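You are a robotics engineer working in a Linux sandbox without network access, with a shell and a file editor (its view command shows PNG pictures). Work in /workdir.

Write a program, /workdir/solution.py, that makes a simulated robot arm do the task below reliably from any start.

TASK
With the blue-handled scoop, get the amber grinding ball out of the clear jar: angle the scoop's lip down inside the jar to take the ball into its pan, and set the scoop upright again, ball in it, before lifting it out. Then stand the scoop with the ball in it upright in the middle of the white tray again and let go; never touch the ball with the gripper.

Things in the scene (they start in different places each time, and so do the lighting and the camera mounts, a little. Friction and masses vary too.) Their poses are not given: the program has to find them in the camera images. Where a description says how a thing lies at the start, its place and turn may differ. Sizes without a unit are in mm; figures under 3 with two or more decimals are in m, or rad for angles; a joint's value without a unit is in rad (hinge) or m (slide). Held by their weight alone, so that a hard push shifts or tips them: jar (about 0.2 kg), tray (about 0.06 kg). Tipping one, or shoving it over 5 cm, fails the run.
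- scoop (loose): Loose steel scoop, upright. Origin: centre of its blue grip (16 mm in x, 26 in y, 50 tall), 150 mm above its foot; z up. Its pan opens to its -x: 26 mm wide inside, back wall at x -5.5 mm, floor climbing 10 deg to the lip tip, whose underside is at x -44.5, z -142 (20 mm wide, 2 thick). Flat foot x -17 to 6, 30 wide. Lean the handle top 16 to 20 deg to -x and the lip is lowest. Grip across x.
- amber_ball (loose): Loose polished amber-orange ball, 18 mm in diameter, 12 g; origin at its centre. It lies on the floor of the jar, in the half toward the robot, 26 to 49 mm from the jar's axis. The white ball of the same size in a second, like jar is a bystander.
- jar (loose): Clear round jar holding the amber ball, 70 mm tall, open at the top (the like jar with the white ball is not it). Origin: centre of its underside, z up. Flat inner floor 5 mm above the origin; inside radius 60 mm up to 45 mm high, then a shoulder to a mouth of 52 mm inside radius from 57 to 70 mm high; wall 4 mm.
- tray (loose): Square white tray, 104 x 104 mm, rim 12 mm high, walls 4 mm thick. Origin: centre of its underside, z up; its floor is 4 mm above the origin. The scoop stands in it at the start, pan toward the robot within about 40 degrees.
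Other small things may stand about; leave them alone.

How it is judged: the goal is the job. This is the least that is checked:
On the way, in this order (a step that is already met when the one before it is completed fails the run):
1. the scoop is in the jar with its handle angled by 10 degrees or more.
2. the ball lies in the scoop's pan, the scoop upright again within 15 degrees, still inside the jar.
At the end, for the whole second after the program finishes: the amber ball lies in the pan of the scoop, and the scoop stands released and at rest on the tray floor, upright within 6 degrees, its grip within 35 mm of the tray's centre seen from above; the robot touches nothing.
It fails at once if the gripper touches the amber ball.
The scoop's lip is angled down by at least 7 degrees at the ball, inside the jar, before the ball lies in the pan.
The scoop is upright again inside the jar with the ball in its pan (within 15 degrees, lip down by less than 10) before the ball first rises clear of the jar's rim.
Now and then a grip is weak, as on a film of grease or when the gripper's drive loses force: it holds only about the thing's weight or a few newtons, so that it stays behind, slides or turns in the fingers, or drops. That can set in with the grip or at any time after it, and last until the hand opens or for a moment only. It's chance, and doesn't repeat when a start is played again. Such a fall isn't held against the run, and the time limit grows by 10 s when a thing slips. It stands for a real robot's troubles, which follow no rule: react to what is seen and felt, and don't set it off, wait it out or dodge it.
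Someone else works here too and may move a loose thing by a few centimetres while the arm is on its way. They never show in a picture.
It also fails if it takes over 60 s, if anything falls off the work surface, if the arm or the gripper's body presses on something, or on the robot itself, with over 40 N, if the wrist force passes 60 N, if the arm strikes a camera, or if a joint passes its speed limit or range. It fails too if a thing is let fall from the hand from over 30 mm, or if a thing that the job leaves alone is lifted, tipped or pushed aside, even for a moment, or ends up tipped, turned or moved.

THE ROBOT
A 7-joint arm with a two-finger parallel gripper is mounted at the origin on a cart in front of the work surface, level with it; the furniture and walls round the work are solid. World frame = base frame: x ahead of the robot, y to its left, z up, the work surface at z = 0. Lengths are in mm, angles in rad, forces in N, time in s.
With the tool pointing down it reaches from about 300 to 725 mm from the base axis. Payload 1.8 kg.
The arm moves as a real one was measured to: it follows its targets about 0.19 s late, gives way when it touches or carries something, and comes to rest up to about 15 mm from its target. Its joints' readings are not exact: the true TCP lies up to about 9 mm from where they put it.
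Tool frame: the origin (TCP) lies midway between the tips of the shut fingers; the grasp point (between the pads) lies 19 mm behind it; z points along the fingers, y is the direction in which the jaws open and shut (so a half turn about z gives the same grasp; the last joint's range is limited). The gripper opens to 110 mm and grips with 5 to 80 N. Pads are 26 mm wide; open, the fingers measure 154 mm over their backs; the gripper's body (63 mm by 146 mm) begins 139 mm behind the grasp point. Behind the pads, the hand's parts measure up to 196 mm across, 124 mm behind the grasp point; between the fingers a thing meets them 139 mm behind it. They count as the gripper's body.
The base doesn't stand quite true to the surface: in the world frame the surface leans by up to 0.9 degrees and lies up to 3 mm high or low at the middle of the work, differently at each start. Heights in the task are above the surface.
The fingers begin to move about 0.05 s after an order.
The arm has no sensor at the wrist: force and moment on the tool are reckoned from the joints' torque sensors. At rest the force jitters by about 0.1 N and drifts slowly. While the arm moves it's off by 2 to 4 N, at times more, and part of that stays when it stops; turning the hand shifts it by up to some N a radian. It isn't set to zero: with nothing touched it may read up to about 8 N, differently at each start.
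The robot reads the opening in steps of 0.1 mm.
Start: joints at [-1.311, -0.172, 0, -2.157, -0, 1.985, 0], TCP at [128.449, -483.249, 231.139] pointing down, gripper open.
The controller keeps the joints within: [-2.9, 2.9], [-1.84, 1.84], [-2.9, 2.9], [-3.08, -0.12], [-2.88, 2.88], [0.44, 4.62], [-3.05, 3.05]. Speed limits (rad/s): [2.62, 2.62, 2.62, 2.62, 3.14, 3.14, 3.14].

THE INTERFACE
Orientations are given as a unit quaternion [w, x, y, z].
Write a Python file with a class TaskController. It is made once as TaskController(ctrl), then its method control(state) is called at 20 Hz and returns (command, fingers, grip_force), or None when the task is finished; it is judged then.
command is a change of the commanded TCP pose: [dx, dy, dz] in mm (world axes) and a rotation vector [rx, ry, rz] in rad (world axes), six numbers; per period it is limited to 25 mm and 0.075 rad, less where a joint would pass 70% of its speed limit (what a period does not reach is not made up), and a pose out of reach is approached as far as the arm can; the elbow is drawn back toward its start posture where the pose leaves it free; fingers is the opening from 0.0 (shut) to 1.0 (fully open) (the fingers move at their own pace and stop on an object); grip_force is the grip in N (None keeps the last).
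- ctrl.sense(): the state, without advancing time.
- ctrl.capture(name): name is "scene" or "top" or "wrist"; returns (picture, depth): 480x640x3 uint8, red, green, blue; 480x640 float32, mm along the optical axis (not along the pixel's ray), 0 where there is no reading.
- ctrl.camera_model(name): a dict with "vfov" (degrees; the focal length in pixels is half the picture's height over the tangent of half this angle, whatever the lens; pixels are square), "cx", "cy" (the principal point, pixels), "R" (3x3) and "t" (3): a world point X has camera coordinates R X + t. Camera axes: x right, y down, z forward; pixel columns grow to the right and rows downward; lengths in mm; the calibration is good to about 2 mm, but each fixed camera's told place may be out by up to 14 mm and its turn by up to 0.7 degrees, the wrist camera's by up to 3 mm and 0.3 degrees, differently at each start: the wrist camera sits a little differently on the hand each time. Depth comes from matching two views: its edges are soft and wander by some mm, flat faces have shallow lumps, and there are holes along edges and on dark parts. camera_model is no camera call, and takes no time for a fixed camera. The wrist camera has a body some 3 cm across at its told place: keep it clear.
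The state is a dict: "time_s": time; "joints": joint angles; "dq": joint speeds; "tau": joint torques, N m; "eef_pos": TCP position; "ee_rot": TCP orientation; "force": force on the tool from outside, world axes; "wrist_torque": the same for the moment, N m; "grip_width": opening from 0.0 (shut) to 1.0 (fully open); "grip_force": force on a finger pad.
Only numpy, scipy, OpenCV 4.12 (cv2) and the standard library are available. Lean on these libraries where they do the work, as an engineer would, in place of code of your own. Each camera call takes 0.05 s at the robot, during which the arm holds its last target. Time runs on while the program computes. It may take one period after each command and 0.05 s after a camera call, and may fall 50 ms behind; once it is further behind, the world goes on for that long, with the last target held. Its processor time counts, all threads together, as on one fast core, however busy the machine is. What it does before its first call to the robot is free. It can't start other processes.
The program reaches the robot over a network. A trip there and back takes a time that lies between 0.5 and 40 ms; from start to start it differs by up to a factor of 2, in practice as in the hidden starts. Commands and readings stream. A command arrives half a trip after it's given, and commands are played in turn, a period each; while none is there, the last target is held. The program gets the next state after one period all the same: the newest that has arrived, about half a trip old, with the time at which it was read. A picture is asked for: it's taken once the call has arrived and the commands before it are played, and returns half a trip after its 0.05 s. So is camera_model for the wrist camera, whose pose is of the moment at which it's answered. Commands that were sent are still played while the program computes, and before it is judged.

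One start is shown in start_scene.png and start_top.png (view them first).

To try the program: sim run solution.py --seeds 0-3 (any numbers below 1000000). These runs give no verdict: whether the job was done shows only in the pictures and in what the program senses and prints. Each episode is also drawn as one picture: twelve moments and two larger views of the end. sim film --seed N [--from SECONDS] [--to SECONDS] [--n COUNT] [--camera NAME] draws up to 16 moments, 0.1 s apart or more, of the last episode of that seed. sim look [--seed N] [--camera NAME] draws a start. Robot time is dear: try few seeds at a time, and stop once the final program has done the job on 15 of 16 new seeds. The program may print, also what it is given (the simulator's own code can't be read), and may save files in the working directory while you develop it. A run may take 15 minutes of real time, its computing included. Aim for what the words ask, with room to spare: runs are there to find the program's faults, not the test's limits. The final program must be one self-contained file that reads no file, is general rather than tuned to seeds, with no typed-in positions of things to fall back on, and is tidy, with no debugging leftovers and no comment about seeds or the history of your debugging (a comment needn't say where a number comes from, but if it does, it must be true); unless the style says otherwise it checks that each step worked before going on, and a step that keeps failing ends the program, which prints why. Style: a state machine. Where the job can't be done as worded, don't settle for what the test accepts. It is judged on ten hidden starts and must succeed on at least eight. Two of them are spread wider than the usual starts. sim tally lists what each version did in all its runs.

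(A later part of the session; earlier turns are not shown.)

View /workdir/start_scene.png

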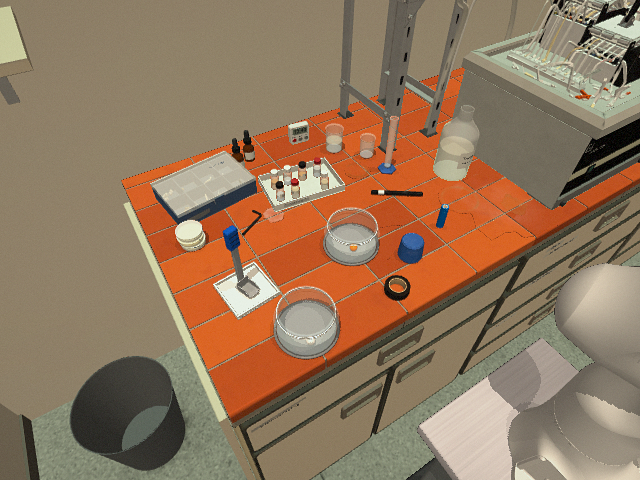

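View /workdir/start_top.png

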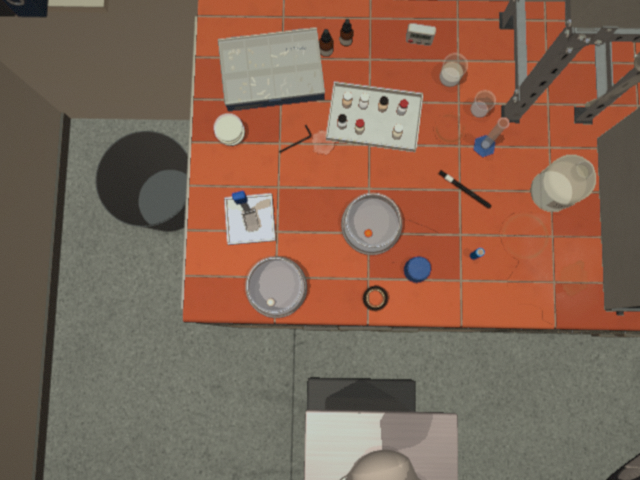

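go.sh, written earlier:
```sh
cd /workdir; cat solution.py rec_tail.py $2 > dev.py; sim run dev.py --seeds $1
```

```bash
cd /workdir && sed -n 1,520p solution.py
```

```bash
cd /workdir && sed -n 520,1100p solution.py
```

```bash
cd /workdir && cat go.sh rec_tail.py cov.py an.py ends.py rv.py; ls; sim tally
```

```text
"""Scoop the amber ball out of its jar and stand the scoop, ball in it, in its tray.

The fixed cameras find things roughly. The wrist camera measures them before each
step, measures how the scoop sits in the hand, and checks what the step did.
Poses are 4x4 matrices; lengths are in mm, angles in rad, forces in N.
"""
from collections import deque
from enum import Enum, auto
from itertools import product

import cv2
import numpy as np
from scipy import ndimage
from scipy.optimize import least_squares
from scipy.spatial.transform import Rotation

PERIOD = 0.05
X, Y, Z = np.eye(3)
FULL_OPENING = 110.0

# The things, each in its own frame.
FOOT_Z = -150.0
LIP_TIP = np.array([-44.5, 0.0, -142.0])
SCOOP_LENGTH = 50.5  # from the lip's tip to the foot's heel
LIP_HALF, PAN_HALF = 10.0, 15.0
PAN_SLOPE = np.radians(10)
BALL_RADIUS = 9.0
JAR_FLOOR, JAR_RADIUS, JAR_HEIGHT, JAR_RIM_RADIUS = 5.0, 60.0, 70.0, 54.0
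TRAY_FLOOR, TRAY_HALF = 4.0, 52.0


# ---------------------------------------------------------------- geometry

def pose(rot=np.eye(3), pos=(0, 0, 0)):
    out = np.eye(4)
    out[:3, :3], out[:3, 3] = rot, pos
    return out


def turn(rotvec):
    return Rotation.from_rotvec(rotvec).as_matrix()


def apply(frame, points):
    """Points carried by a pose, or by each of a stack of poses."""
    points = np.asarray(points, float)
    shift = frame[..., :3, 3] if frame.ndim == 2 else frame[:, None, :3, 3]
    return points @ np.swapaxes(frame[..., :3, :3], -1, -2) + shift


inv = np.linalg.inv
norm = np.linalg.norm


def unit(vector):
    return vector / norm(vector)


def offset(to, start):
    """Shift and rotation vector, in world axes, that lead from one pose to another."""
    rotation = Rotation.from_matrix(to[:3, :3] @ start[:3, :3].T)
    return np.r_[to[:3, 3] - start[:3, 3], rotation.as_rotvec()]


def moved(frame, step):
    return pose(turn(step[3:]) @ frame[:3, :3], frame[:3, 3] + step[:3])


def raised(frame, height):
    return pose(pos=Z * height) @ frame


def axes(z_axis, x_hint):
    """The rotation with the given z axis whose x axis lies nearest the hint."""
    y_axis = unit(np.cross(z_axis, x_hint))
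    return np.column_stack([np.cross(y_axis, z_axis), y_axis, z_axis])


def righted(rot, up):
    """The rotation with its z axis swung up by the shortest way."""
    return Rotation.align_vectors(up, rot[:, 2])[0].as_matrix() @ rot


def bearing(vector):
    return np.arctan2(vector[1], vector[0])


def wrap(angle):
    return (angle + np.pi) % (2 * np.pi) - np.pi


def angle_between(a, b):
    return np.arccos(np.clip(unit(a) @ unit(b), -1, 1))


def hand_pose(state):
    return pose(Rotation.from_quat(state["ee_rot"], scalar_first=True).as_matrix(), state["eef_pos"])


# ---------------------------------------------------------------- arm

# Modified Denavit-Hartenberg rows: a, d, twist (quarter turns).
LINKS = ((0, 333, 0), (0, 0, -1), (0, 316, 1), (82.5, 0, 1), (-82.5, 384, -1), (0, 0, 1), (88, 0, 1))
FLANGE_REACH, TCP_REACH = 107.0, 348.3
# The joints' ranges less a margin; the elbow is also kept from straightening.
JOINTS_LOW = np.array([-2.7, -1.6, -2.7, -2.92, -2.6, 0.6, -2.85])
JOINTS_HIGH = np.array([2.7, 1.6, 2.7, -0.83, 2.6, 4.4, 2.85])
TO_SI = np.array([1e-3] * 3 + [1] * 3)


def kinematics(joints, reach=TCP_REACH):
    """Pose and Jacobian (in SI units) of a point on the last joint's axis."""
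    frame, frames = np.eye(4), np.empty((7, 4, 4))
    for i, ((a, d, twist), c, s) in enumerate(zip(LINKS, np.cos(joints), np.sin(joints))):
        flat = 1 - abs(twist)
        frame = frames[i] = frame @ [[c, -s, 0, a], [s * flat, c * flat, -twist, -twist * d],
                                     [s * twist, c * twist, flat, flat * d], [0, 0, 0, 1]]
    tip = frame @ pose(pos=Z * reach)
    spins = frames[:, :3, 2]
    return tip, np.vstack([np.cross(spins, tip[:3, 3] - frames[:, :3, 3]).T / 1000, spins.T])


def wrist_turn(hand):
    """Roughly the last joint's angle for a hand that points downward."""
    return wrap(bearing(hand[:3, 3]) - bearing(hand[:3, 1]) - np.pi / 2)


def reachable(hand):
    """Whether the arm, elbow upright, can put the hand there with room in its joints."""
    joints = np.array([bearing(hand[:3, 3]), 0.1, 0, -2.0, 0, 2.1, wrist_turn(hand)])
    free = [0, 1, 3, 4, 5, 6]
    for _ in range(15):
        tip, jacobian = kinematics(joints)
        miss = offset(hand, tip) * TO_SI
        if norm(miss) < 1e-3:
            return bool(np.all((joints > JOINTS_LOW) & (joints < JOINTS_HIGH)))
        step = np.linalg.lstsq(jacobian[:, free], miss, rcond=None)[0]
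        joints[free] += step / max(1, abs(step).max() / 0.4)
    return False


def within_reach(hand, limit):
    """The pose, drawn in if need be until the wrist is no further than a limit from the shoulder."""
    axis = hand[:3, 2]
    span = hand[:3, 3] - TCP_REACH * axis - Z * LINKS[0][1]
    span = span - LINKS[6][0] * unit(span - axis * (span @ axis))
    return pose(pos=-unit(span) * max(norm(span) - limit, 0)) @ hand


class Servo:
    """Makes the arm follow a stream of goal poses in spite of the friction in its joints."""

    # Stiffness and friction, fitted to recorded moves; only their ratio is used.
    FLANGE_STIFFNESS = np.diag([420., 420, 420, 13, 13, 13])
    JOINT_STIFFNESS = np.diag([40., 30, 50, 25, 35, 25, 10])
    FRICTION = np.array([0.87, 1.04, 0.81, 0.89, 1.08, 0.76, 0.35])
    MAX_ERROR = np.array([6] * 3 + [0.03] * 3)
    MAX_INTEGRAL = np.array([15] * 3 + [0.05] * 3)
    LAG = 5  # periods by which the arm trails its goal
    KP, KI = 0.5, 1.8
    # The arm is straight at 719 mm from shoulder to wrist; there the elbow can flip over and stick.
    GOAL_REACH, COMMAND_REACH = 710.0, 714.0

    def __init__(self, state):
        self.restart(hand_pose(state))
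        self.error = np.zeros(6)
        self.speed = np.zeros(6)

    def adrift(self):
        """Whether the arm rests much further from its goal than friction explains."""
        return norm(self.speed[:3]) < 15 and (norm(self.error[:3]) > 10 or norm(self.error[3:]) > 0.04)

    def restart(self, hand):
        """Take the commanded pose to be the hand's: the arm drops any part of a command it can't reach."""
        self.command = hand
        self.goals = deque([hand] * (self.LAG + 2), maxlen=self.LAG + 2)
        self.integral = np.zeros(6)

    def step(self, state, goal, yielding=False):
        """The command for this period. When yielding, no push builds up against a floor."""
        goal = within_reach(goal, self.GOAL_REACH)
        self.goals.append(goal)
        tcp, flange = (kinematics(state["joints"], reach)[1] for reach in (TCP_REACH, FLANGE_REACH))
        self.speed = tcp @ state["dq"] / TO_SI
        self.error = offset(self.goals[1], hand_pose(state))
        error = np.clip(self.error, -self.MAX_ERROR, self.MAX_ERROR)
        speed_due = offset(self.goals[2], self.goals[0]) / (2 * PERIOD)
        speed_next = offset(self.goals[-2], self.goals[-4]) / (2 * PERIOD)

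        wanted = speed_next + 1.7 * error + 0.4 * (speed_due - self.speed)
        torque = self.FRICTION * np.tanh(np.linalg.pinv(tcp) @ (wanted * TO_SI) / 0.011)
        stiffness = flange.T @ self.FLANGE_STIFFNESS @ flange + self.JOINT_STIFFNESS
        against_friction = tcp @ np.linalg.solve(stiffness, torque) / TO_SI

        haste = (norm(speed_due[:3]) / 40) ** 2 + (norm(speed_due[3:]) / 0.3) ** 2
        growth = self.KI * PERIOD * error / (1 + haste)
        if yielding and growth[2] < 0:
            growth[2] = 0
        self.integral = np.clip(self.integral + growth, -self.MAX_INTEGRAL, self.MAX_INTEGRAL)

        command = moved(goal, self.KP * error + self.integral + against_friction)
        step = offset(within_reach(command, self.COMMAND_REACH), self.command)
        step /= max(1, norm(step[:3]) / 24.5, norm(step[3:]) / 0.074)
        self.command = moved(self.command, step)
        return step


# ---------------------------------------------------------------- vision

class View:
    """One picture, with its points in the world and its colour masks."""

    FINGER_DEPTH = 250  # the fingers are nearer to the wrist camera than this

    def __init__(self, rgb, depth, model, camera):
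        self.depth, self.camera = depth, camera
        self.focal = depth.shape[0] / 2 / np.tan(np.radians(model["vfov"]) / 2)
        self.centre = np.array([model["cx"], model["cy"]])
        rows, cols = np.indices(depth.shape, np.float32)
        self.in_camera = cv2.merge([(cols - np.float32(model["cx"])) * depth / np.float32(self.focal),
                                    (rows - np.float32(model["cy"])) * depth / np.float32(self.focal),
                                    depth])
        self.valid = depth > 0
        hsv = cv2.cvtColor(rgb, cv2.COLOR_RGB2HSV)
        self.blue = cv2.inRange(hsv, (98, 48, 20), (155, 255, 255)) > 0  # wide, for glare tints the grip
        self.orange = cv2.inRange(hsv, (2, 115, 30), (26, 255, 255)) > 0
        fingers = self.orange & self.valid & (depth < self.FINGER_DEPTH)
        self.fingers = cv2.dilate(fingers.astype(np.uint8), np.ones((9, 9), np.uint8)) > 0
        self.background = self.orange  # pixels that can't show the scoop

    def discount_floors(self, surface):
        """Add all that lies no higher than the jar's or the tray's floor to the background."""
        self.background = self.orange | (self.heights(surface) < JAR_FLOOR + 1.8)

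    def heights(self, surface):
        """Each pixel's height above the surface; zero where it has no depth."""
        return cv2.transform(self.in_camera, (inv(surface) @ self.camera)[2:3]) * self.valid

    def points(self, frame, where):
        """The points of the chosen pixels that have a depth, in the given frame."""
        return apply(inv(frame) @ self.camera, self.in_camera[where & self.valid])

    def around(self, point, radius):
        """Mask of the pixels that could show something within a radius of a point."""
        local = apply(inv(self.camera), point)
        mask = np.zeros(self.depth.shape, np.uint8)
        col, row = self.project(local)
        cv2.circle(mask, (int(col), int(row)), int(1.2 * radius * self.focal / max(local[2], radius)), 1, -1)
        return mask > 0

    def project(self, in_camera):
        return in_camera[..., :2] / np.maximum(in_camera[..., 2:], 1) * self.focal + self.centre

    def on_plane(self, pixels, frame, height):
        """Where the pixels' rays meet the plane z = height of a frame, in that frame."""
        camera = inv(frame) @ self.camera
        rays = np.c_[(pixels - self.centre) / self.focal, np.ones(len(pixels))] @ camera[:3, :3].T
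        return camera[:3, 3] + rays * (height - camera[2, 3]) / rays[:, 2:]

    def surface(self, near, radius=250):
        """A frame lying in the work surface at the given place, or None."""
        points = apply(self.camera, self.in_camera[::5, ::5][(self.valid & self.orange)[::5, ::5]])
        points = points[(norm(points[:, :2] - near[:2], axis=1) < radius) & (abs(points[:, 2]) < 45)]
        if len(points) < 100:
            return None
        terms = np.c_[points[:, :2] - near[:2], np.ones(len(points))]
        plane = np.array([0, 0, np.median(points[:, 2])])
        for band in (12, 6, 4, 3, 2.5):
            close = abs(terms @ plane - points[:, 2]) < band
            plane = np.linalg.lstsq(terms[close], points[close, 2], rcond=None)[0]
        return pose(axes(unit(np.r_[-plane[:2], 1]), X), np.r_[near[:2], plane[2]])


class Grid:
    """A square raster on the work surface, for matching outlines."""

    CELL = 2.0

    def __init__(self, radius):
        self.half = int(radius / self.CELL)
        self.x, self.y = (np.indices((2 * self.half + 1,) * 2) - self.half) * self.CELL

    def occupied(self, points):
        edges = (np.arange(-self.half, self.half + 2) - 0.5) * self.CELL
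        counts = np.histogram2d(points[:, 0], points[:, 1], [edges, edges])[0]
        return cv2.morphologyEx((counts > 0).astype(np.float32), cv2.MORPH_CLOSE, np.ones((2, 2), np.uint8))

    @staticmethod
    def cover(occupied, shape):
        """The share of the shape that is occupied, for each place of its centre."""
        return cv2.filter2D(occupied, -1, (shape / shape.sum()).astype(np.float32), borderType=cv2.BORDER_CONSTANT)

    def place(self, index):
        return np.array([self.x.flat[index], self.y.flat[index], 0])


def find_jars(view, surface, radius, scoop=None):
    """Poses of the jars within a radius of the surface frame's origin, the nearest first.

    The points of a scoop whose pose is given are left out.
    """
    grid, stencil = Grid(radius + 70), Grid(66)
    points = view.points(surface, view.around(surface[:3, 3] + Z * 50, radius + 80))
    walls = points[(points[:, 2] > 38) & (points[:, 2] < JAR_HEIGHT + 6)]
    if scoop is not None:
        walls = walls[(abs(apply(inv(scoop) @ surface, walls) - (-19, 0, -75)) > (29, 19, 90)).any(axis=1)]
    occupied, reach = grid.occupied(walls), np.hypot(stencil.x, stencil.y)
    score = grid.cover(occupied, abs(reach - 55.5) < 3) - 1.5 * grid.cover(occupied, reach < 42)
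    jars = []
    while score.max() > 0.35:
        centre = grid.place(score.argmax())
        score[np.hypot(grid.x - centre[0], grid.y - centre[1]) < 100] = 0
        rim = walls[abs(norm(walls[:, :2] - centre[:2], axis=1) - JAR_RIM_RADIUS) < 9]
        rim = rim[rim[:, 2] > np.percentile(rim[:, 2], 95) - 5, :2]
        fit = least_squares(lambda c: norm(rim - c, axis=1) - JAR_RIM_RADIUS, centre[:2], loss="soft_l1")
        jars.append(np.r_[fit.x, 0])
    return [surface @ pose(pos=centre) for centre in sorted(jars, key=norm)]


def amber_blob(view, frame, height, allowed):
    """Centre of a ball-sized amber blob, taken to lie at a height in a frame, or None.

    `allowed` tells for points of that plane whether the ball may show there.
    """
    pixels = np.argwhere(view.orange & ~view.fingers & view.around(frame[:3, 3], 90))[:, ::-1]
    pixels = pixels[allowed(view.on_plane(pixels, frame, height))]
    mask = np.zeros(view.depth.shape, np.uint8)
    mask[pixels[:, 1], pixels[:, 0]] = 1
    mask = cv2.morphologyEx(mask, cv2.MORPH_OPEN, np.ones((3, 3), np.uint8))
    mask = cv2.morphologyEx(mask, cv2.MORPH_CLOSE, np.ones((5, 5), np.uint8))  # the rim may cut across the ball
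    count, _, stats, centroids = cv2.connectedComponentsWithStats(mask)
    if count < 2:
        return None
    best = 1 + stats[1:, cv2.CC_STAT_AREA].argmax()
    centre = view.on_plane(centroids[best:best + 1], frame, height)[0]
    depth = apply(inv(view.camera) @ frame, centre)[2]
    share = stats[best, cv2.CC_STAT_AREA] / (np.pi * (BALL_RADIUS * view.focal / depth) ** 2)
    return centre if 0.35 < share < 1.8 else None


def ball_in_jar(view, jar):
    """The amber ball's place in the jar's frame, or None. The jar's grey floor is its background."""
    height = JAR_FLOOR + BALL_RADIUS
    eye = apply(inv(jar), view.camera[:3, 3])

    def over_floor(points):
        on_floor = eye + (points - eye) * (eye[2] - JAR_FLOOR) / (eye[2] - height)
        return norm(on_floor[:, :2], axis=1) < JAR_RADIUS

    return amber_blob(view, jar, height, over_floor)


def ball_in_pan(view, scoop):
    """Whether the amber ball lies in the pan, behind the lip. The steel pan is its background."""
    pan = scoop @ pose(turn(Y * PAN_SLOPE), LIP_TIP)
    centre = amber_blob(view, pan, 2 + BALL_RADIUS,
                        lambda p: (abs(p[:, 1]) < 13) & (p[:, 0] > 8) & (p[:, 0] < 42))
    return centre is not None and centre[0] > 18


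def find_tray(view, surface, radius):
    """Pose of the tray within a radius of the surface frame's origin, or None."""
    grid, stencil = Grid(radius + 75), Grid(76)
    points = view.points(surface, view.around(surface[:3, 3], radius + 80) & ~view.orange)
    floor = grid.occupied(points[abs(points[:, 2] - TRAY_FLOOR) < 3])
    rim = grid.occupied(points[abs(points[:, 2] - 11.5) < 3.5])
    walls = grid.occupied(points[(points[:, 2] > 20) & (points[:, 2] < JAR_HEIGHT + 6)])
    walled_in = grid.cover(walls, abs(np.hypot(stencil.x, stencil.y) - 55) < 5)  # a jar's floor is as high
    best, tray = 1.1, None
    for angle in np.radians(np.arange(0, 90, 5)):
        c, s = np.cos(angle), np.sin(angle)
        reach = np.maximum(abs(c * stencil.x + s * stencil.y), abs(c * stencil.y - s * stencil.x))
        score = grid.cover(floor, reach < TRAY_HALF - 6) + grid.cover(rim, abs(reach - TRAY_HALF + 2) < 2)
        score -= 2 * walled_in
        if score.max() > best:
            best, tray = score.max(), surface @ pose(pos=grid.place(score.argmax()))
    return tray


class ScoopModel:
    """The scoop as a distance field made of boxes, to be fitted to depth points."""

    PAN = pose(turn(Y * PAN_SLOPE), LIP_TIP)
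    # Frame, low corner, high corner. What the task doesn't give was read from depth pictures.
    BOXES = ((np.eye(4), (-4, -6, -148), (4, 6, -25)),         # shank
             (np.eye(4), (-17, -15, -150), (6, 15, -147)),     # foot
             (np.eye(4), (-5.5, -15, -148), (-3.5, 15, -125)),  # back wall
             (PAN, (0, -10, 0), (6, 10, 2)),                   # lip
             (PAN, (6, -15, 0), (41, 15, 2)),                  # floor
             (PAN, (6, 13, 0), (16, 15, 8)), (PAN, (6, -15, 0), (16, -13, 8)),
             (PAN, (16, 13, 0), (41, 15, 14)), (PAN, (16, -15, 0), (41, -13, 14)))
    GRIP_HALF, GRIP_ROUNDING = np.array([8, 13, 25]), 3
    CORNER, SIZE = np.array([-70, -40, -175]), (104, 81, 226)
    ANY_POSE = [0, 1, 2, 3, 4, 5]

    def __init__(self):
        cells = np.indices(self.SIZE).reshape(3, -1).T + self.CORNER
        field = self.box(cells, self.GRIP_HALF - self.GRIP_ROUNDING) - self.GRIP_ROUNDING
        for frame, low, high in self.BOXES:
            local = apply(inv(frame), cells) - np.add(low, high) / 2
            field = np.minimum(field, self.box(local, np.subtract(high, low) / 2))
        self.field = field.reshape(self.SIZE)
        grip = list(product((-4, 4), (-9, 9), (-20, -7, 7, 21)))
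        shank = [(0, 0, z) for z in range(-135, -30, 8)]
        pan = apply(self.PAN, list(product((4, 12, 20, 28, 35), (-8, 0, 8), (1,)))
                    + list(product((20, 28, 36), (-14, 14), (9,))))
        self.probes = np.vstack([grip, shank, pan])
        self.on_grip = np.arange(len(self.probes)) < len(grip)

    @staticmethod
    def box(points, half):
        outside = abs(points) - half
        return norm(np.maximum(outside, 0), axis=1) + np.minimum(outside.max(axis=1), 0)

    def distance(self, points, order=1):
        return ndimage.map_coordinates(self.field, np.moveaxis(points - self.CORNER, -1, 0), order=order, cval=30)

    def score(self, view, poses, tolerance=4):
        """For each pose, how far the picture shows the scoop's shape and colours there (0 to 1)."""
        in_camera = inv(view.camera) @ poses
        probes = apply(in_camera, self.probes)
        cols, rows = np.moveaxis(np.rint(view.project(probes)).astype(int), -1, 0)
        rows, cols = rows.clip(0, view.depth.shape[0] - 1), cols.clip(0, view.depth.shape[1] - 1)
        seen = (view.in_camera[rows, cols] - in_camera[:, None, :3, 3]) @ in_camera[:, :3, :3]
        fits = np.exp(-(self.distance(seen, order=0) / tolerance) ** 2)
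        fits *= (view.blue[rows, cols] | ~self.on_grip) & ~view.background[rows, cols]
        hidden = ~view.valid[rows, cols] | (view.depth[rows, cols] < probes[..., 2] - 4)
        return np.maximum(fits, 0.3 * hidden).mean(axis=1)

    def refine(self, view, guess, freedom):
        """Fit the pose to the depth points; `freedom` lists which of its six coordinates may change."""
        nearby = view.around(apply(guess, Z * -65), 110) & ~view.background
        for gate in (8, 3.5):
            points = view.points(guess, nearby)
            points = points[self.distance(points, order=0) < gate]
            steel = points[:, 2] < -self.GRIP_HALF[2]
            points = np.vstack([part[::1 + len(part) // 350] for part in (points[steel], points[~steel])])
            if len(points) < 50:
                break

            def change(values):
                step = np.zeros(6)
                step[freedom] = values
                return pose(turn(step[3:] / 100), step[:3])

            fit = least_squares(lambda v: np.r_[self.distance(apply(inv(change(v)), points)), 0.1 * v],
                                np.zeros(len(freedom)), loss="cauchy", f_scale=gate / 4, max_nfev=12, xtol=1e-3)
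            guess = guess @ change(fit.x)
        return guess

    def best(self, view, guesses, freedom, tries=1, enough=0.55):
        """The best of the guesses, refined, or None if none of them scores enough."""
        guesses = np.reshape(guesses, (-1, 4, 4))
        if not len(guesses):
            return None
        leaders = guesses[np.argsort(-self.score(view, guesses, tolerance=7))[:tries]]
        fits = np.array([self.refine(view, guess, freedom) for guess in leaders])
        scores = self.score(view, fits)
        return fits[scores.argmax()] if scores.max() > enough else None

    @staticmethod
    def blue_things(view, surface, low, high):
        """The points, in the surface's frame, of each blue thing between two heights that could be the grip."""
        mask = cv2.inRange(view.heights(surface), low, high) * view.blue
        count, labels, stats, _ = cv2.connectedComponentsWithStats(
            cv2.morphologyEx(mask, cv2.MORPH_CLOSE, np.ones((3, 3), np.uint8)))
        things = [view.points(surface, (labels == label) & (mask > 0)) for label in range(1, count)
                  if stats[label, cv2.CC_STAT_AREA] > 20]
        return [points for points in things if len(points) > 15
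                and np.median(norm(points - np.median(points, axis=0), axis=1)) < 30]

    def standing_grips(self, view, surface):
        """The centres, in the surface's frame, of blue things as high as a standing scoop's grip."""
        grips = []
        for points in self.blue_things(view, surface, 110, 210):
            top = np.percentile(points[:, 2], 85)
            if 150 < top < 200:
                grips.append(np.r_[points[points[:, 2] > top - 4, :2].mean(axis=0), top - self.GRIP_HALF[2]])
        return grips

    def find_standing(self, view, surface):
        """The pose of a scoop that stands upright, or None."""
        view.discount_floors(surface)
        guesses = [surface @ pose(turn(Z * yaw), grip) for grip in self.standing_grips(view, surface)
                   for yaw in np.radians(np.arange(0, 360, 6))]
        return self.best(view, guesses, [0, 1, 2, 5], tries=2, enough=0.66)

    def find_fallen(self, view, surface):
        """The pose of a scoop that leans or lies in any way, or None."""
        view.discount_floors(surface)
        turns = list(product(np.radians(np.arange(0, 360, 4)), np.radians(np.arange(0, 360, 30))))
        swivels, rolls = (turn(np.outer(angles, Z)) for angles in np.transpose(turns))
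        guesses = []
        for points in self.blue_things(view, surface, 7, 210):
            middle = np.median(points, axis=0) - 6 * Z
            for foot_height in (2, 10, 20, 40, 70):
                tilt = np.arccos(np.clip((middle[2] - foot_height) / (8 - FOOT_Z), -1, 1))
                family = np.tile(pose(pos=middle), (len(turns), 1, 1))
                family[:, :3, :3] = swivels @ turn(Y * tilt) @ rolls
                family = surface @ family @ pose(pos=Z * -8 * np.cos(tilt))
                guesses.extend(family[np.argsort(-self.score(view, family, tolerance=7))[:3]])
        return self.best(view, guesses, self.ANY_POSE, tries=5, enough=0.62)

    def find_held(self, view, expected, jaw):
        """The pose of the scoop, or None. Held across its axis number `jaw`, it can only slide and swing."""
        freedom = [1 - jaw, 2, 3 + jaw]
        across, sideways = np.eye(3)[[jaw, 1 - jaw]]
        scoop = self.best(view, expected, freedom, enough=0.72)
        if scoop is None:
            swings = [pose(turn(across * angle)) for angle in np.radians(np.arange(-60, 61, 2.5))]
            slides = [pose(pos=sideways * a + Z * b) for a in range(-15, 16, 5) for b in range(-45, 21, 5)]
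            scoop = self.best(view, (expected @ slides)[:, None] @ swings, freedom, enough=0.45)
        if scoop is None:
            return None
        grip = view.points(scoop, view.blue & view.around(scoop[:3, 3], 35))
        grip = grip[(abs(grip) < self.GRIP_HALF + 4).all(axis=1)]
        return scoop @ pose(pos=across * np.percentile(grip[:, jaw], [5, 95]).mean()) if len(grip) > 100 else None


# ---------------------------------------------------------------- planning
```

```text
# ---------------------------------------------------------------- planning

LIP, FOOT = pose(pos=LIP_TIP), pose(pos=Z * FOOT_Z)
LEAN = np.radians(18.5)
OVER_BALL = 29.0  # height of the lip in the jar's frame at which it clears the ball
HOVER = 66.0      # how far back from a grasp the fingertips are well clear of the grip
# The hand in the scoop's frame for the two working grasps: across its x, fingertips at the grip's lower end.
GRASPS = [pose(axes(-Z, side * Y), Z * -26) for side in (1, -1)]


def jaw_axis(grasp):
    """The number of the scoop's axis across which a grasp closes."""
    return int(abs(grasp[:2, 1]).argmax())


def fit_for_work(grasp):
    """Whether a grasp is near enough to a working one to scoop with."""
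    return (jaw_axis(grasp) == 0 and angle_between(grasp[:3, 2], -Z) < np.radians(12)
            and grasp[2, 3] < -8 and abs(grasp[1, 3]) < 11)


class Stroke:
    """A straight run of the lip over the jar's floor, through the ball, to the wall."""

    def __init__(self, jar, ball, heading):
        self.heading = heading
        self.frame = jar @ pose(turn(Z * (heading + np.pi)))
        along, self.side = turn(Z * -heading)[:2] @ ball
        rearmost = SCOOP_LENGTH - self.half_chord(JAR_RADIUS - 2.5, PAN_HALF)
        self.start = max(rearmost, min(along - BALL_RADIUS - 6, rearmost + 17))
        self.pinch = self.half_chord(JAR_RADIUS - BALL_RADIUS, 0) - 6  # the ball is caught between lip and wall
        self.end = min(self.half_chord(JAR_RADIUS - 2, LIP_HALF),
                       self.half_chord(JAR_RADIUS - 2, PAN_HALF) + 3.5)
        self.gap = along - BALL_RADIUS - self.start  # between the ball and the lip as it comes down

    def half_chord(self, radius, half_width):
        return np.sqrt(max(radius ** 2 - (abs(self.side) + half_width) ** 2, 0))

    def scoop(self, along, height, lean, side=None):
        """The scoop's pose with its lip's tip at the given place on the stroke."""
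        side = self.side if side is None else side
        return self.frame @ pose(turn(-Y * lean), (-along, -side, height)) @ inv(LIP)

    def centred(self, height):
        """The scoop's pose upright in the middle of the jar, its lip at the given height."""
        return self.scoop(SCOOP_LENGTH / 2, height, 0, side=0)


def plan_stroke(jar, ball, grasp):
    """The stroke nearest to the jar's radius through the ball that the arm can make, or None."""
    for swerve in sorted(np.radians(np.arange(-180, 180, 6)), key=abs):
        stroke = Stroke(jar, ball, bearing(ball) + swerve)
        if swerve != 0 and (stroke.gap < -3 or abs(stroke.side) > 32):
            continue
        poses = (stroke.scoop(stroke.end, JAR_FLOOR, LEAN), stroke.scoop(stroke.start, OVER_BALL, LEAN),
                 stroke.centred(JAR_HEIGHT + 35))
        if all(reachable(scoop @ grasp) for scoop in poses):
            return stroke
    return None


def centred_in_jar(jar, scoop, height):
    """The scoop's pose righted and moved to the middle of the jar, its lip at the given height."""
    facing = jar[:3, :3].T @ righted(scoop[:3, :3], jar[:3, 2])
    return Stroke(jar, np.zeros(3), bearing(-facing[:, 0])).centred(height)


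def stand_in_jar(jar, scoop, ball):
    """The foot's pose on the jar's floor, as near to the middle as a ball lying there allows."""
    middle = centred_in_jar(jar, scoop, JAR_FLOOR + LIP_TIP[2] - FOOT_Z) @ FOOT
    if ball is None:
        return middle
    half = np.array([SCOOP_LENGTH / 2, PAN_HALF])
    ball = (middle[:3, :3].T @ jar[:3, :3] @ ball)[:2]
    shifts = np.array(list(product(range(-30, 31, 3), repeat=2)))
    shifts = shifts[norm(abs(shifts) + half, axis=1) < JAR_RADIUS - 4]
    room = ScoopModel.box(ball - shifts, half) - BALL_RADIUS
    return middle @ pose(pos=np.r_[shifts[(10 * np.minimum(room, 4) - norm(shifts, axis=1)).argmax()], 0])


def over_tray(tray, scoop, grasp):
    """The foot's pose at the tray's origin, turned no more than the arm needs to put it there."""
    swing = wrap(bearing(tray[:3, 3]) - bearing(scoop[:3, 3]))
    places = [pose(righted(turn(Z * (swing + extra)) @ scoop[:3, :3], tray[:3, 2]), tray[:3, 3])
              for extra in sorted(np.radians(np.arange(-180, 180, 30)), key=abs)]
    for place in places:
        hand = place @ inv(FOOT) @ grasp
        if all(map(reachable, (raised(hand, 100), hand, hand @ pose(pos=Z * -HOVER)))):
            return place
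    return places[0]


def hand_clear(hand, opening, surface, obstacles):
    """Whether the open hand and the wrist keep off the work surface and the obstacle points."""
    tips = [(x, y, 0) for x in (-13, 13) for y in (-opening / 2 - 4, opening / 2 + 4)]
    if apply(inv(surface) @ hand, tips)[:, 2].min() < 3:
        return False
    x, y, z = apply(inv(hand), obstacles).T
    fingers = (z < 2) & (z > -143) & (abs(x) < 15) & (abs(y) > 8) & (abs(y) < opening / 2 + 6 - 0.45 * z)
    body = (z < -120) & (z > -480) & (x > -75) & (x < 105) & (abs(y) < 110)
    return np.count_nonzero(fingers | body) < 12


def plan_pickup(scoop, surface, obstacles, afterwards):
    """A grasp on a fallen scoop that is clear and in reach, or None.

    It must be so too at the pose in which the scoop is then stood, which `afterwards` gives for a grasp.
    """
    def possible(hand, grasp):
        return hand_clear(hand, pickup_opening(grasp), surface, obstacles) and reachable(hand)

    options = []
    for across, swing, depth in product((X, -X, Y, -Y), np.radians(np.arange(-75, 76, 15)), (24, 14, 7, 3, 0, -3)):
        approach = turn(across * swing) @ -Z
        grasp = pose(axes(approach, np.cross(across, approach)), approach * depth)
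        tilt = angle_between((scoop @ grasp)[:3, 2], -Z)
        facing_camera = grasp[2, 0] < 0.01  # the pan is not behind the fingers
        if tilt < np.radians(58):
            cost = tilt ** 2 + swing ** 2 + 0.4 * (not fit_for_work(grasp)) + 0.4 * (not facing_camera) - depth / 80
            options.append((cost + 0.1 * abs(wrist_turn(scoop @ grasp)), grasp))
    for _, grasp in sorted(options, key=lambda option: option[0]):
        if (possible(scoop @ grasp, grasp) and possible(scoop @ grasp @ pose(pos=Z * -HOVER), grasp)
                and possible(afterwards(grasp) @ grasp, grasp)):
            return grasp
    return None


def pickup_opening(grasp):
    return 2 * ScoopModel.GRIP_HALF[jaw_axis(grasp)] + 26


# ---------------------------------------------------------------- the job

class State(Enum):
    SURVEY = auto()
    FIND_SCOOP = auto()
    REACH_STANDING = auto()
    REACH_FALLEN = auto()
    GRIP = auto()
    LIFT = auto()
    FIND_BALL = auto()
    ENTER_JAR = auto()
    ANGLE_LIP = auto()
    SWEEP = auto()
    SET_UPRIGHT = auto()
    CENTRE_IN_JAR = auto()
    FIND_TRAY = auto()
    SET_DOWN = auto()
    RELEASE = auto()
    BACK_OFF = auto()
    DONE = auto()
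    FAILED = auto()


class Interrupt(Exception):
    """Breaks off a state's work and names the state to go on with."""

    def __init__(self, state, reason):
        super().__init__(reason)
        self.state = state


class TaskController:
    """A state machine. Each state is a generator that yields once a period and returns the next state."""

    MAX_VISITS = 6
    GRIP_FORCE, FIRM_GRIP_FORCE = 50.0, 80.0
    OPENING = 66.0
    BUMP_FORCE, MAX_FORCE = 15.0, 32.0
    LATE = 42.0  # after this time a small slip is not worth a new grasp

    def __init__(self, ctrl):
        self.model = ScoopModel()
        self.ctrl = ctrl
        self.sensed = ctrl.sense()
        self.servo = Servo(self.sensed)
        self.goal = hand_pose(self.sensed)
        self.wrist_lens = ctrl.camera_model("wrist")
        self.wrist_mount = inv(pose(self.wrist_lens["R"], self.wrist_lens["t"]) @ self.goal)
        self.opening, self.grip_force = FULL_OPENING, self.GRIP_FORCE
        self.usual_force = self.sensed["force"]
        self.yielding = False

        self.scoop = self.jar = self.tray = None  # poses, as last seen
        self.ball = None         # its place on the floor in the jar's frame, if known
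        self.stroke = None
        self.support = None      # the pose in which the foot is to be set down
        self.skyline = None      # points of what stands about: x, y and height above the surface
        self.next_grasp = None   # the grasp that the hand is about to close on
        self.grasp = None        # the hand's pose in the scoop's frame while it is held
        self.first_grasp = None  # the same when first seen after the pads began to press
        self.slipping = False
        self.loaded = False      # the ball was last seen in the pan
        self.misses = 0          # looks in a row that didn't show what was sought

        self.visits = dict.fromkeys(State, 0)
        self.enter(State.SURVEY)

    def control(self, state):
        self.sensed = state
        while self.state not in (State.DONE, State.FAILED):
            try:
                self.feel_grip()
                self.feel_force()
                next(self.work)
            except StopIteration as finished:
                self.enter(finished.value)
            except Interrupt as interrupt:
                self.say(interrupt)
                self.enter(interrupt.state)
            else:
                command = self.servo.step(self.sensed, self.goal, self.yielding)
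                return command, self.opening / FULL_OPENING, self.grip_force
        return None

    def enter(self, state):
        self.visits[state] += 1
        if self.visits[state] > self.MAX_VISITS:
            self.say(f"giving up: {state.name} keeps failing")
            state = State.FAILED
        self.state, self.yielding = state, False
        self.say(state.name)
        if state not in (State.DONE, State.FAILED):
            self.work = getattr(self, state.name.lower())()

    def say(self, message):
        print(f"{self.sensed['time_s']:5.1f} s  {message}")

    def missed(self, thing):
        """Count a look that didn't show a thing; the state that looked is tried again, or the job given up."""
        self.misses += 1
        self.say(f"{thing} doesn't show" if self.misses < 4 else f"giving up: {thing} can't be found")
        return self.state if self.misses < 4 else State.FAILED

    # ------------------------------------------------------------ moving

    @property
    def hand(self):
        return hand_pose(self.sensed)

    @property
    def held(self):
        """The pose of the held scoop."""
        return self.hand @ inv(self.grasp)

    def wait(self, seconds):
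        for _ in range(round(seconds / PERIOD)):
            yield

    def settle(self, tolerance=2.0, patience=0.5):
        """Wait until the arm has come to rest at its goal."""
        yield from self.wait(Servo.LAG * PERIOD)
        for _ in range(round(patience / PERIOD)):
            if norm(self.servo.error[:3]) < tolerance and norm(self.servo.speed[:3]) < 8:
                break
            yield
        if self.servo.adrift() and reachable(self.goal):
            self.say("the arm has stopped short of its goal")
            goal, self.goal = self.goal, self.hand
            self.servo.restart(self.hand)
            yield from self.glide(goal, speed=100)
            yield from self.wait(0.5)

    def glide(self, hand, speed=300.0, turn_speed=1.25, acceleration=900.0, pivot=np.eye(4), bow=np.zeros(3)):
        """Move smoothly to a pose. A pivot fixed to the hand goes straight, but for a bow in mid-way."""
        start, end = self.goal @ pivot, hand @ pivot
        # Turn about the vertical the way round that stays inside the last joint's range.
        spin = wrap(bearing(hand[:3, 3]) - bearing(self.goal[:3, 3])) + wrist_turn(self.goal) - wrist_turn(hand)
        rest = offset(pose(turn(Z * -spin)) @ end, start)[3:]
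        shift = end[:3, 3] - start[:3, 3]
        length, angle = norm(shift) + norm(bow), np.hypot(spin, norm(rest))
        duration = max(1.5 * length / speed, np.sqrt(6 * length / acceleration),
                       1.5 * angle / turn_speed, np.sqrt(angle + 2 * norm(rest)))
        for share in np.linspace(0, 1, int(duration / PERIOD) + 2)[1:]:
            share = share * share * (3 - 2 * share)
            self.goal = pose(turn(Z * spin * share) @ turn(rest * share) @ start[:3, :3],
                             start[:3, 3] + shift * share + bow * 4 * share * (1 - share)) @ inv(pivot)
            yield

    def carry(self, scoop, **limits):
        """Move the held scoop to a pose, its lip going straight; gently if the ball is in it."""
        limits.setdefault("acceleration", 550.0 if self.loaded else 800.0)
        yield from self.glide(scoop @ self.grasp, pivot=inv(self.grasp) @ LIP, **limits)

    def touch_down(self, depth):
        """Creep down by at most a depth until the scoop meets a floor. Returns whether it did."""
        start, speed = self.hand[2, 3], 10.0
        heights, forces = deque(maxlen=4), deque(maxlen=12)
        for step in range(round(depth / speed / PERIOD) + Servo.LAG):
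            if step * speed * PERIOD < depth:
                self.goal = raised(self.goal, -speed * PERIOD)
            yield
            heights.append(self.hand[2, 3])
            forces.append(self.sensed["force"][2])
            push = forces[-1] - min(forces)
            stalled = heights[0] - heights[-1] < 0.4 and start - heights[-1] > 1 and step > Servo.LAG + 3
            if push > 5 or (stalled and push > 1.8):
                self.goal = raised(self.goal, heights[-1] - self.goal[2, 3])
                return True
        return False

    def rise_for(self, place):
        """Lift the scoop until it clears all that stands on the way to a place; returns the foot's height."""
        scoop = self.goal @ inv(self.grasp)
        foot = apply(scoop, Z * FOOT_Z)
        way, points = place[:2, 3] - foot[:2], self.skyline[:, :2] - foot[:2]
        share = np.clip(points @ way / max(way @ way, 1), 0, 1)
        near = norm(points - np.outer(share, way), axis=1) < 75
        height = np.max(self.skyline[near, 2], initial=JAR_HEIGHT) + 30
        rise = place[2, 3] + height - min(foot[2], apply(scoop, LIP_TIP)[2])
        if rise > 12:
            yield from self.carry(raised(scoop, rise))
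        return height

    def stop_beside(self, place, height, back):
        """Carry the scoop over a place on the surface, set back so that it doesn't hide the place."""
        target = place @ pose(pos=Z * (height - FOOT_Z))
        aside = -back * unit((target @ self.grasp)[:3, 0] * (1, 1, 0))
        targets = (pose(pos=aside * share) @ target for share in (1, 0.6, 0.3))
        yield from self.carry(next((scoop for scoop in targets if reachable(scoop @ self.grasp)), target))
        yield from self.settle(4, patience=0.3)

    # ------------------------------------------------------------ sensing

    def look(self):
        picture = self.ctrl.capture("wrist")
        self.sensed = self.ctrl.sense()
        return View(*picture, self.wrist_lens, self.hand @ self.wrist_mount)

    def look_from(self, camera):
        lens = self.ctrl.camera_model(camera)
        return View(*self.ctrl.capture(camera), lens, inv(pose(lens["R"], lens["t"])))

    def surface(self, view, near):
        surface = view.surface(near[:3, 3])
        if surface is None:
            raise Interrupt(State.FAILED, "giving up: the work surface is out of sight")
        return surface

    def pads_press(self):
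        return self.sensed["grip_force"] > 0.4 * self.GRIP_FORCE

    def feel_grip(self):
        """Each period: is the scoop still between the pads, and are they still pressing?"""
        if self.grasp is None:
            return
        if self.sensed["grip_width"] * FULL_OPENING < 4:
            self.scoop, self.grasp = self.held, None
            raise Interrupt(State.RELEASE, "the scoop has left the hand")
        if not self.pads_press():
            # A slip that goes with a loss of force is over once the force is back.
            self.grip_force, self.first_grasp = self.FIRM_GRIP_FORCE, None

    def feel_force(self):
        """Each period: has the force on the hand jumped, or grown large?"""
        force = self.sensed["force"]
        bumped = norm(force - self.usual_force) > self.BUMP_FORCE or norm(force) > self.MAX_FORCE
        if bumped and self.state != State.BACK_OFF:
            raise Interrupt(State.BACK_OFF, "bumped into something")
        self.usual_force = self.usual_force + 0.03 * (force - self.usual_force)

    def look_at_grip(self):
        """Take a picture, measure in it how the scoop sits in the hand, and judge the grip."""
        view = self.look()
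        self.feel_grip()
        scoop = self.model.find_held(view, self.held, jaw_axis(self.grasp))
        if scoop is not None:
            self.grasp = inv(scoop) @ self.hand
        if self.first_grasp is None:
            self.first_grasp = self.grasp
        slip = norm(apply(self.first_grasp @ inv(self.grasp), LIP_TIP) - LIP_TIP)
        limit = 5 if self.sensed["time_s"] < self.LATE else 16
        self.slipping = slip > limit or not self.pads_press() or (scoop is None and fit_for_work(self.grasp))
        if self.slipping:
            self.grip_force = self.FIRM_GRIP_FORCE
            self.say(f"the grip is poor: slipped {slip:.0f} mm, pads press {self.sensed['grip_force']:.0f} N")
        return view

    def needs_new_grip(self):
        return self.slipping or not fit_for_work(self.grasp)

    def update_jar(self, view, scoop):
        """Measure the jar again, and the ball on its floor. Returns whether the jar shows."""
        jars = find_jars(view, self.surface(view, self.jar), 50, scoop)
        if jars:
            self.jar = jars[0]
        self.ball = ball_in_jar(view, self.jar)
        return bool(jars)

    def update_tray(self, view):
        """Measure the tray again. Returns whether it shows."""
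        surface = view.surface(self.tray[:3, 3])
        tray = None if surface is None else find_tray(view, surface, 100)
        if tray is not None:
            self.tray = tray
        return tray is not None

    def in_jar(self, scoop):
        foot = apply(inv(self.jar) @ scoop, Z * FOOT_Z)
        return norm(foot[:2]) < JAR_RADIUS and foot[2] < JAR_HEIGHT

    def replan(self):
        self.stroke = plan_stroke(self.jar, self.ball, self.grasp)
        if self.stroke is None:
            raise Interrupt(State.FAILED, "giving up: the arm can't reach any stroke through the ball")

    def choose_grasp(self, scoop):
        """Of the two working grasps, the one that leaves the last joint most room here and at the ball."""
        def cost(grasp):
            here = wrist_turn(scoop @ grasp)
            total = 10 * (not reachable(scoop @ grasp)) + 0.3 * abs(here - wrist_turn(self.goal))
            if self.loaded or self.ball is None:
                return total
            there = abs(wrist_turn(Stroke(self.jar, self.ball, bearing(self.ball)).centred(0) @ grasp))
            return total + 5 * max(abs(here) - 2.4, 0) + 5 * max(there - 2.1, 0) + 0.2 * there
        return min(GRASPS, key=cost)

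    # ------------------------------------------------------------ states: taking the scoop

    def survey(self):
        """Find the scoop, the jar and the ball from above, and go to the scoop."""
        yield
        view = self.look_from("top")
        surface = view.surface(view.on_plane(view.centre[None], np.eye(4), 0)[0], 400)
        if surface is None:
            return self.missed("the work surface")
        grips = self.model.standing_grips(view, surface)
        if not grips:
            return self.missed("the scoop")
        for self.jar in find_jars(view, surface, 450):
            self.ball = ball_in_jar(view, self.jar)
            if self.ball is not None:
                break
        else:
            return self.missed("a jar with the amber ball")
        self.misses = 0
        grip = min(grips, key=norm)
        self.tray = surface @ pose(pos=grip * (1, 1, 0))
        grip = apply(surface, grip)
        # The side view shows which way the pan points; failing that, expect it toward the robot.
        side_view = self.look_from("scene")
        scoop = self.model.find_standing(side_view, self.surface(side_view, self.tray))
        self.scoop = pose(axes(Z, grip if scoop is None else scoop[:3, 0]), grip)

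        points = view.points(surface, ndimage.minimum_filter(view.valid, 3))
        points = points[points[:, 2] > 30]
        points = np.c_[apply(surface, points)[:, :2], points[:, 2]]
        self.skyline = points[norm(points[:, :2] - grip[:2], axis=1) > 50]

        self.opening = self.OPENING
        hover = raised(self.scoop @ self.choose_grasp(self.scoop), HOVER + 25)
        midway = (hover[:3, 3] + self.goal[:3, 3]) * (0.5, 0.5, 0)
        yield from self.glide(hover, speed=450, bow=Z * 90 + unit(midway) * max(380 - norm(midway), 0))
        return State.FIND_SCOOP

    def find_scoop(self):
        """Measure the scoop from above. The job is done if it stands in the tray with the ball in it."""
        if self.misses or angle_between(self.goal[:3, 2], -Z) > np.radians(8):
            facing = righted(self.goal[:3, :3], -Z)
            place = self.scoop[:3, 3] * (1, 1, 0) - facing[:, 0] * (20, 140, -40, 220)[self.misses]
            place *= np.clip(norm(place), 350, 680) / norm(place)
            yield from self.glide(pose(facing, place + Z * 250))
        yield from self.settle(4, patience=0.3)
        view = self.look()
        surface = self.surface(view, self.scoop)
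        standing = self.model.find_standing(view, surface)
        handled = self.visits[State.GRIP] > 0
        scoop = self.model.find_fallen(view, surface) if standing is None and handled else standing
        if scoop is None:
            return self.missed("the scoop")
        self.misses = 0
        self.scoop, self.loaded = scoop, ball_in_pan(view, scoop)
        if norm(scoop[:2, 3] - self.jar[:2, 3]) < 170 and handled:
            self.update_jar(view, scoop)
        tray_shows = self.update_tray(view)
        if standing is None:
            return self.plan_for_fallen(view)
        foot = apply(inv(self.tray) @ scoop, Z * FOOT_Z)
        if self.loaded and tray_shows and norm(foot[:2]) < 25 and abs(foot[2] - TRAY_FLOOR) < 3:
            return State.DONE
        return State.REACH_STANDING

    def plan_for_fallen(self, view):
        """Choose how to take a scoop that doesn't stand, from what the picture shows round it."""
        surface = self.surface(view, self.scoop)
        seen = view.points(np.eye(4), ~view.fingers & ndimage.minimum_filter(view.valid, 3))[::3]
        seen = seen[apply(inv(surface), seen)[:, 2] > 4]
        seen = seen[self.model.distance(apply(inv(self.scoop), seen), order=0) > 9]
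        far = self.skyline[norm(self.skyline[:, :2] - self.scoop[:2, 3], axis=1) > 130]

        def afterwards(grasp):
            if self.in_jar(self.scoop):
                return centred_in_jar(self.jar, self.scoop, OVER_BALL)
            return over_tray(self.tray, self.scoop, grasp) @ inv(FOOT)

        self.next_grasp = plan_pickup(self.scoop, surface, np.vstack([seen, far]), afterwards)
        if self.next_grasp is None:
            self.say("giving up: the scoop has fallen where the hand can't take it")
            return State.FAILED
        return State.REACH_FALLEN

    def reach_standing(self):
        """Come down round the standing scoop's grip, looking again on the way."""
        self.next_grasp = self.choose_grasp(self.scoop)
        for rise, tolerance in ((HOVER, 14), (0, 10)):
            yield from self.glide(raised(self.scoop @ self.next_grasp, rise))
            yield from self.settle(3, patience=0.3)
            view = self.look()
            scoop = self.model.find_standing(view, self.surface(view, self.scoop))
            if scoop is None or norm(offset(scoop, self.scoop) * (1, 1, 1, 25, 25, 25)) > tolerance:
                self.say("the scoop is not where it was")
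                yield from self.glide(raised(self.goal, HOVER - rise))
                return State.FIND_SCOOP
            self.scoop = scoop
        yield from self.glide(self.scoop @ self.next_grasp)
        return State.GRIP

    def reach_fallen(self):
        """Bring the tilted hand round the grip of a scoop that leans or lies."""
        self.opening = pickup_opening(self.next_grasp)
        standoff = self.scoop @ self.next_grasp @ pose(pos=Z * -HOVER)
        yield from self.glide(raised(standoff, max(130 - standoff[2, 3], 0)), bow=Z * 15)
        yield from self.glide(standoff)
        yield from self.settle(3, patience=0.3)
        view = self.look()
        view.discount_floors(self.surface(view, self.scoop))
        near = [pose(pos=shift) @ self.scoop for shift in product(range(-8, 9, 4), repeat=3)]
        scoop = self.model.best(view, near, ScoopModel.ANY_POSE, enough=0.45)
        if scoop is not None:
            self.scoop = scoop
        yield from self.glide(self.scoop @ self.next_grasp, speed=90)
        return State.GRIP

    def grip(self):
        """Close the hand, and check that the pads are on the grip and press."""
        yield from self.settle(1.5, patience=0.3)
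        self.opening, self.grip_force = 0.0, self.GRIP_FORCE
        yield from self.wait(0.5)
        width = 2 * ScoopModel.GRIP_HALF[jaw_axis(self.next_grasp)]
        if not width - 7 < self.sensed["grip_width"] * FULL_OPENING < width + 3:
            self.say("the hand didn't close on the grip")
            return State.RELEASE
        if not self.pads_press():
            self.say("the pads hardly press")
            self.opening = pickup_opening(self.next_grasp)
            yield from self.wait(0.2)
            return State.GRIP
        self.grasp, self.first_grasp = self.next_grasp, None
        self.look_at_grip()
        self.support = self.held @ FOOT
        if angle_between(self.support[:3, 2], Z) < np.radians(6):
            return State.LIFT
        self.support, self.loaded = None, False
        return State.CENTRE_IN_JAR if self.in_jar(self.held) else State.FIND_TRAY

    def lift(self):
        """Lift the scoop just clear of where it stood and see that it came along."""
        yield from self.glide(raised(self.goal, 20), acceleration=500)
        yield from self.wait(0.25)
        view = self.look_at_grip()
        self.loaded = ball_in_pan(view, self.held)
        if self.needs_new_grip():
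            return State.SET_DOWN
        if self.in_jar(self.held):
            return State.CENTRE_IN_JAR
        return State.FIND_TRAY if self.loaded else State.FIND_BALL

    # ------------------------------------------------------------ states: taking the ball

    def find_ball(self):
        """Carry the scoop to the jar, stopping beside its axis, and measure the jar and the ball."""
        if self.ball is not None:
            self.replan()
        height = yield from self.rise_for(self.jar)
        self.look_at_grip()
        if self.slipping and self.support is not None:
            return State.SET_DOWN
        self.support = None
        place = pose(righted(self.held[:3, :3], Z), self.jar[:3, 3]) if self.stroke is None else self.stroke.frame
        yield from self.stop_beside(place, height, back=55 + 20 * self.misses)
        view = self.look_at_grip()
```

```text
cd /workdir; cat solution.py rec_tail.py $2 > dev.py; sim run dev.py --seeds $1


# ---- development recorder
import pickle as _pk, os as _os, time as _tm
_Base = TaskController
class _Ctrl:
    def __init__(s, c): s.c=c; s.last=None
    def __getattr__(s, k): return getattr(s.c, k)
    def capture(s, n):
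        s.last=s.c.capture(n)
        if n!='wrist': _pk.dump((s.last,s.c.camera_model(n)),open('d/'+n+'_%d.pkl'%(_tm.time()*1000%1e9),'wb'))
        return s.last
class TaskController(_Base):
    def __init__(s, ctrl):
        s.log=[]; s.pics=[]; s.msgs=[]; super().__init__(_Ctrl(ctrl)); s.name=None
    def say(s, m):
        s.msgs.append(f"{s.sensed['time_s']:.1f} {m}")
    def look(s):
        v=super().look(); s.pics.append(dict(pic=s.ctrl.last,lens=s.wrist_lens,cam=v.camera,st=s.sensed,tag=s.state.name,grasp=s.grasp,jar=s.jar,scoop=s.scoop,tray=s.tray)); return v
    def replan(s):
        super().replan(); k=s.stroke
        if s.state.name=='ANGLE_LIP': s.say('[R %.0f ball r %.0f dir %.0f side %.1f start %.1f end %.1f]'%(norm(s.jar[:2,3]),norm(s.ball[:2]),np.degrees(wrap(bearing(s.ball)-bearing(s.jar[:3,3]))),k.side,k.start,k.end))
    def inject(s, out): return out
    def dump(s):
        print(' | '.join(s.msgs))
        n='d/r_%d.pkl'%(_tm.time()*1000%1e9); _pk.dump((s.log,s.pics,s.msgs),open(n,'wb')); print(n)
    def control(s, st):
        try: out=super().control(st)
        except Exception:
            s.dump(); raise
        s.log.append(dict(st=st,tag=s.state.name,goal=s.goal,ref=s.servo.goals[1],cmd=s.servo.command,grasp=s.grasp,frame=None if s.stroke is None else s.stroke.frame))
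        if out is None or st['time_s']>DEV_END: s.dump(); return None
        if st['time_s']>59 and not hasattr(s,'d59'): s.d59=1; s.dump()
        return s.inject(out)
DEV_END=68.5
from solution import *
for R in (400,430,460,600,620,640,660,690,720):
  for r in (3,12,25,38,50):
    o=[]
    for d in (0,15,30,45,60,90,135,180):
        J=pose(pos=(R,0,5));b=np.array([r*np.cos(np.radians(d)),r*np.sin(np.radians(d)),14])
        ks=[plan_stroke(J,b,g) for g in GRASPS];ks=[k for k in ks if k is not None]
        k=min(ks,key=lambda k:abs(k.side)) if ks else None
        o.append('   none ' if k is None else '%3.0f/%3.0f '%(abs(k.side),k.gap))
    print(R,'%2d'%r,*o)
import sys,pickle,numpy as np
from solution import *
np.set_printoptions(precision=1,suppress=True,linewidth=190)
sm=ScoopModel()
for f in sys.argv[1:]:
    log,pics,msgs=pickle.load(open(f,'rb'));print(f)
    prev=None
    for l in log:
        st=l['st'];c=(round(st['grip_width']*110,1),round(st['grip_force']))
        if l['grasp'] is not None and c!=prev:print('  grip %.2f'%st['time_s'],l['tag'],c)
        prev=c
    for p in pics:
        v=View(*p['pic'],p['lens'],p['cam']);H=hand_pose(p['st']);o=[]
        if p['grasp'] is None:continue
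        S=sm.find_held(v,H@inv(p['grasp']),jaw_axis(p['grasp']))
        if S is None:print('%.1f'%p['st']['time_s'],p['tag'],'none');continue
        G=inv(S)@H;o+=['G',G[:3,3],'%.1f'%np.degrees(G[1,2]),'sc %.2f'%sm.score(v,S[None])[0]]
        js=find_jars(v,v.surface(p['jar'][:3,3]),50,S) if p['tag'] not in('GRIP','LIFT','FIND_TRAY','SET_DOWN') else []
        if js:
            J=js[0];P=v.points(J,v.around(J[:3,3],60)&~v.orange);fl=P[(norm(P[:,:2],axis=1)<50)&(abs(P[:,2]-5)<4)]
            lip=apply(inv(J)@S,LIP_TIP);b=ball_in_jar(v,J)
            o+=['jar',J[:3,3],np.degrees(J[:2,2]),'floor %.1f'%np.median(fl[:,2]),'lip r %.1f h %.1f'%(norm(lip[:2]),lip[2]),'ball',None if b is None else ('%.1f'%norm(b[:2]),LIP_TIP-apply(inv(S)@J,b))]
        print('%.1f'%p['st']['time_s'],p['tag'],*o)
import sys,glob,cv2,numpy as np,re,os
T=[]
for s in sys.argv[1:]:
    f=max(glob.glob(f'pics/film_*_{s}.png'),key=os.path.getmtime);im=cv2.imread(f)
    c=cv2.resize(im[675+90:675+330,130:450],None,fx=1.4,fy=1.4,interpolation=cv2.INTER_CUBIC).copy();cv2.putText(c,s,(5,25),0,.9,(0,255,0),2);T.append(c)
while len(T)%4:T.append(T[0]*0)
cv2.imwrite('m.png',np.vstack([np.hstack(T[i:i+4]) for i in range(0,len(T),4)]))
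import sys,pickle,numpy as np,cv2
from solution import *
np.set_printoptions(precision=1,suppress=True,linewidth=170)
log,pics,msgs=pickle.load(open(sys.argv[1],'rb'))
T=[]
for p in pics:
    c=cv2.resize(p['pic'][0][140:360,180:420,::-1],None,fx=1.33,fy=1.33,interpolation=cv2.INTER_CUBIC).copy();cv2.putText(c,'%.1f %s'%(p['st']['time_s'],p['tag']),(5,20),0,.6,(0,255,0),2);T.append(c)
while len(T)%6:T.append(T[0]*0)
cv2.imwrite('m.png',np.vstack([np.hstack(T[i:i+6]) for i in range(0,len(T),6)]))
if len(sys.argv)>2:
  for l in log[::int(sys.argv[4]) if len(sys.argv)>4 else 3]:
    st=l['st']
    if float(sys.argv[2])<st['time_s']<float(sys.argv[3]):
        H=hand_pose(st);e=offset(H,l['ref']);o=''
        if l['grasp'] is not None and l['frame'] is not None:
            S=inv(l['frame'])@H@inv(l['grasp']);o='lip %s ref %s lean %.1f'%(apply(S,LIP_TIP),apply(inv(l['frame'])@l['ref']@inv(l['grasp']),LIP_TIP),np.degrees(-np.arcsin(S[0,2])))
        print('%.2f'%st['time_s'],l['tag'],e[:3],o,st['force'],'%.1f %.0f'%(st['grip_width']*110,st['grip_force']))
an.py
armsim.py
base.py
bm.py
col.py
cov.py
d
dev.py
dev_lay.py
ed.py
ends.py
fit2.py
go.sh
inj.sh
kin.py
l.txt
lay.sh
lean.sh
look1.py
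look2.py
m.png
m2.png
old
pf.py
pics
probe0.py
probe1.py
probe2.py
probe2_tail.py
rec_tail.py
rf.py
rv.py
scan.py
solution.py
start_scene.png
start_top.png
t2.py
ts.py
tt.py
ttop.py
tune.py
tune2.py
tv.py
util.py
versions 1-7: 12 runs
version 8, dev_9_ANGLE_LIP.py: 1 runs, on seeds 9; peak wrist force 3 N, highest fall 1 mm, largest shift of a thing to be left alone 0 mm
version 9, dev_10_FIND_BALL.py: 1 runs, on seeds 10; peak wrist force 3 N, highest fall 57 mm, largest shift of a thing to be left alone 0 mm
version 10, dev_11_SWEEP.py: 1 runs, on seeds 11; peak wrist force 7 N, highest fall 2 mm, largest shift of a thing to be left alone 0 mm
version 11, dev_12_FIND_BALL.py: 1 runs, on seeds 12; peak wrist force 3 N, highest fall 32 mm, largest shift of a thing to be left alone 0 mm
version 12, dev_lay.py: 1 runs, on seeds 10; peak wrist force 3 N, highest fall 73 mm, largest shift of a thing to be left alone 0 mm
version 13, dev_lay.py: 1 runs, on seeds 10; peak wrist force 15 N, highest fall 0 mm, largest shift of a thing to be left alone 0 mm
version 14, dev_lay.py: 1 runs, on seeds 10; peak wrist force 2 N, highest fall 77 mm, largest shift of a thing to be left alone 0 mm
version 15, dev_lay.py: 1 runs, on seeds 10; peak wrist force 7 N, highest fall 90 mm, largest shift of a thing to be left alone 7 mm
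version 16, dev_lay.py: 1 runs, on seeds 13; peak wrist force 3 N, highest fall 1 mm, largest shift of a thing to be left alone 0 mm
version 17, dev_lay.py: 1 runs, on seeds 10; peak wrist force 3 N, highest fall 86 mm, largest shift of a thing to be left alone 0 mm
version 18, dev_lay.py: 1 runs, on seeds 10; peak wrist force 6 N, highest fall 85 mm, largest shift of a thing to be left alone 0 mm
version 19, dev.py: 8 runs, on seeds 20-27; peak wrist force 3 N, highest fall 1 mm, largest shift of a thing to be left alone 0 mm
The program as it stands hasn't run.
```

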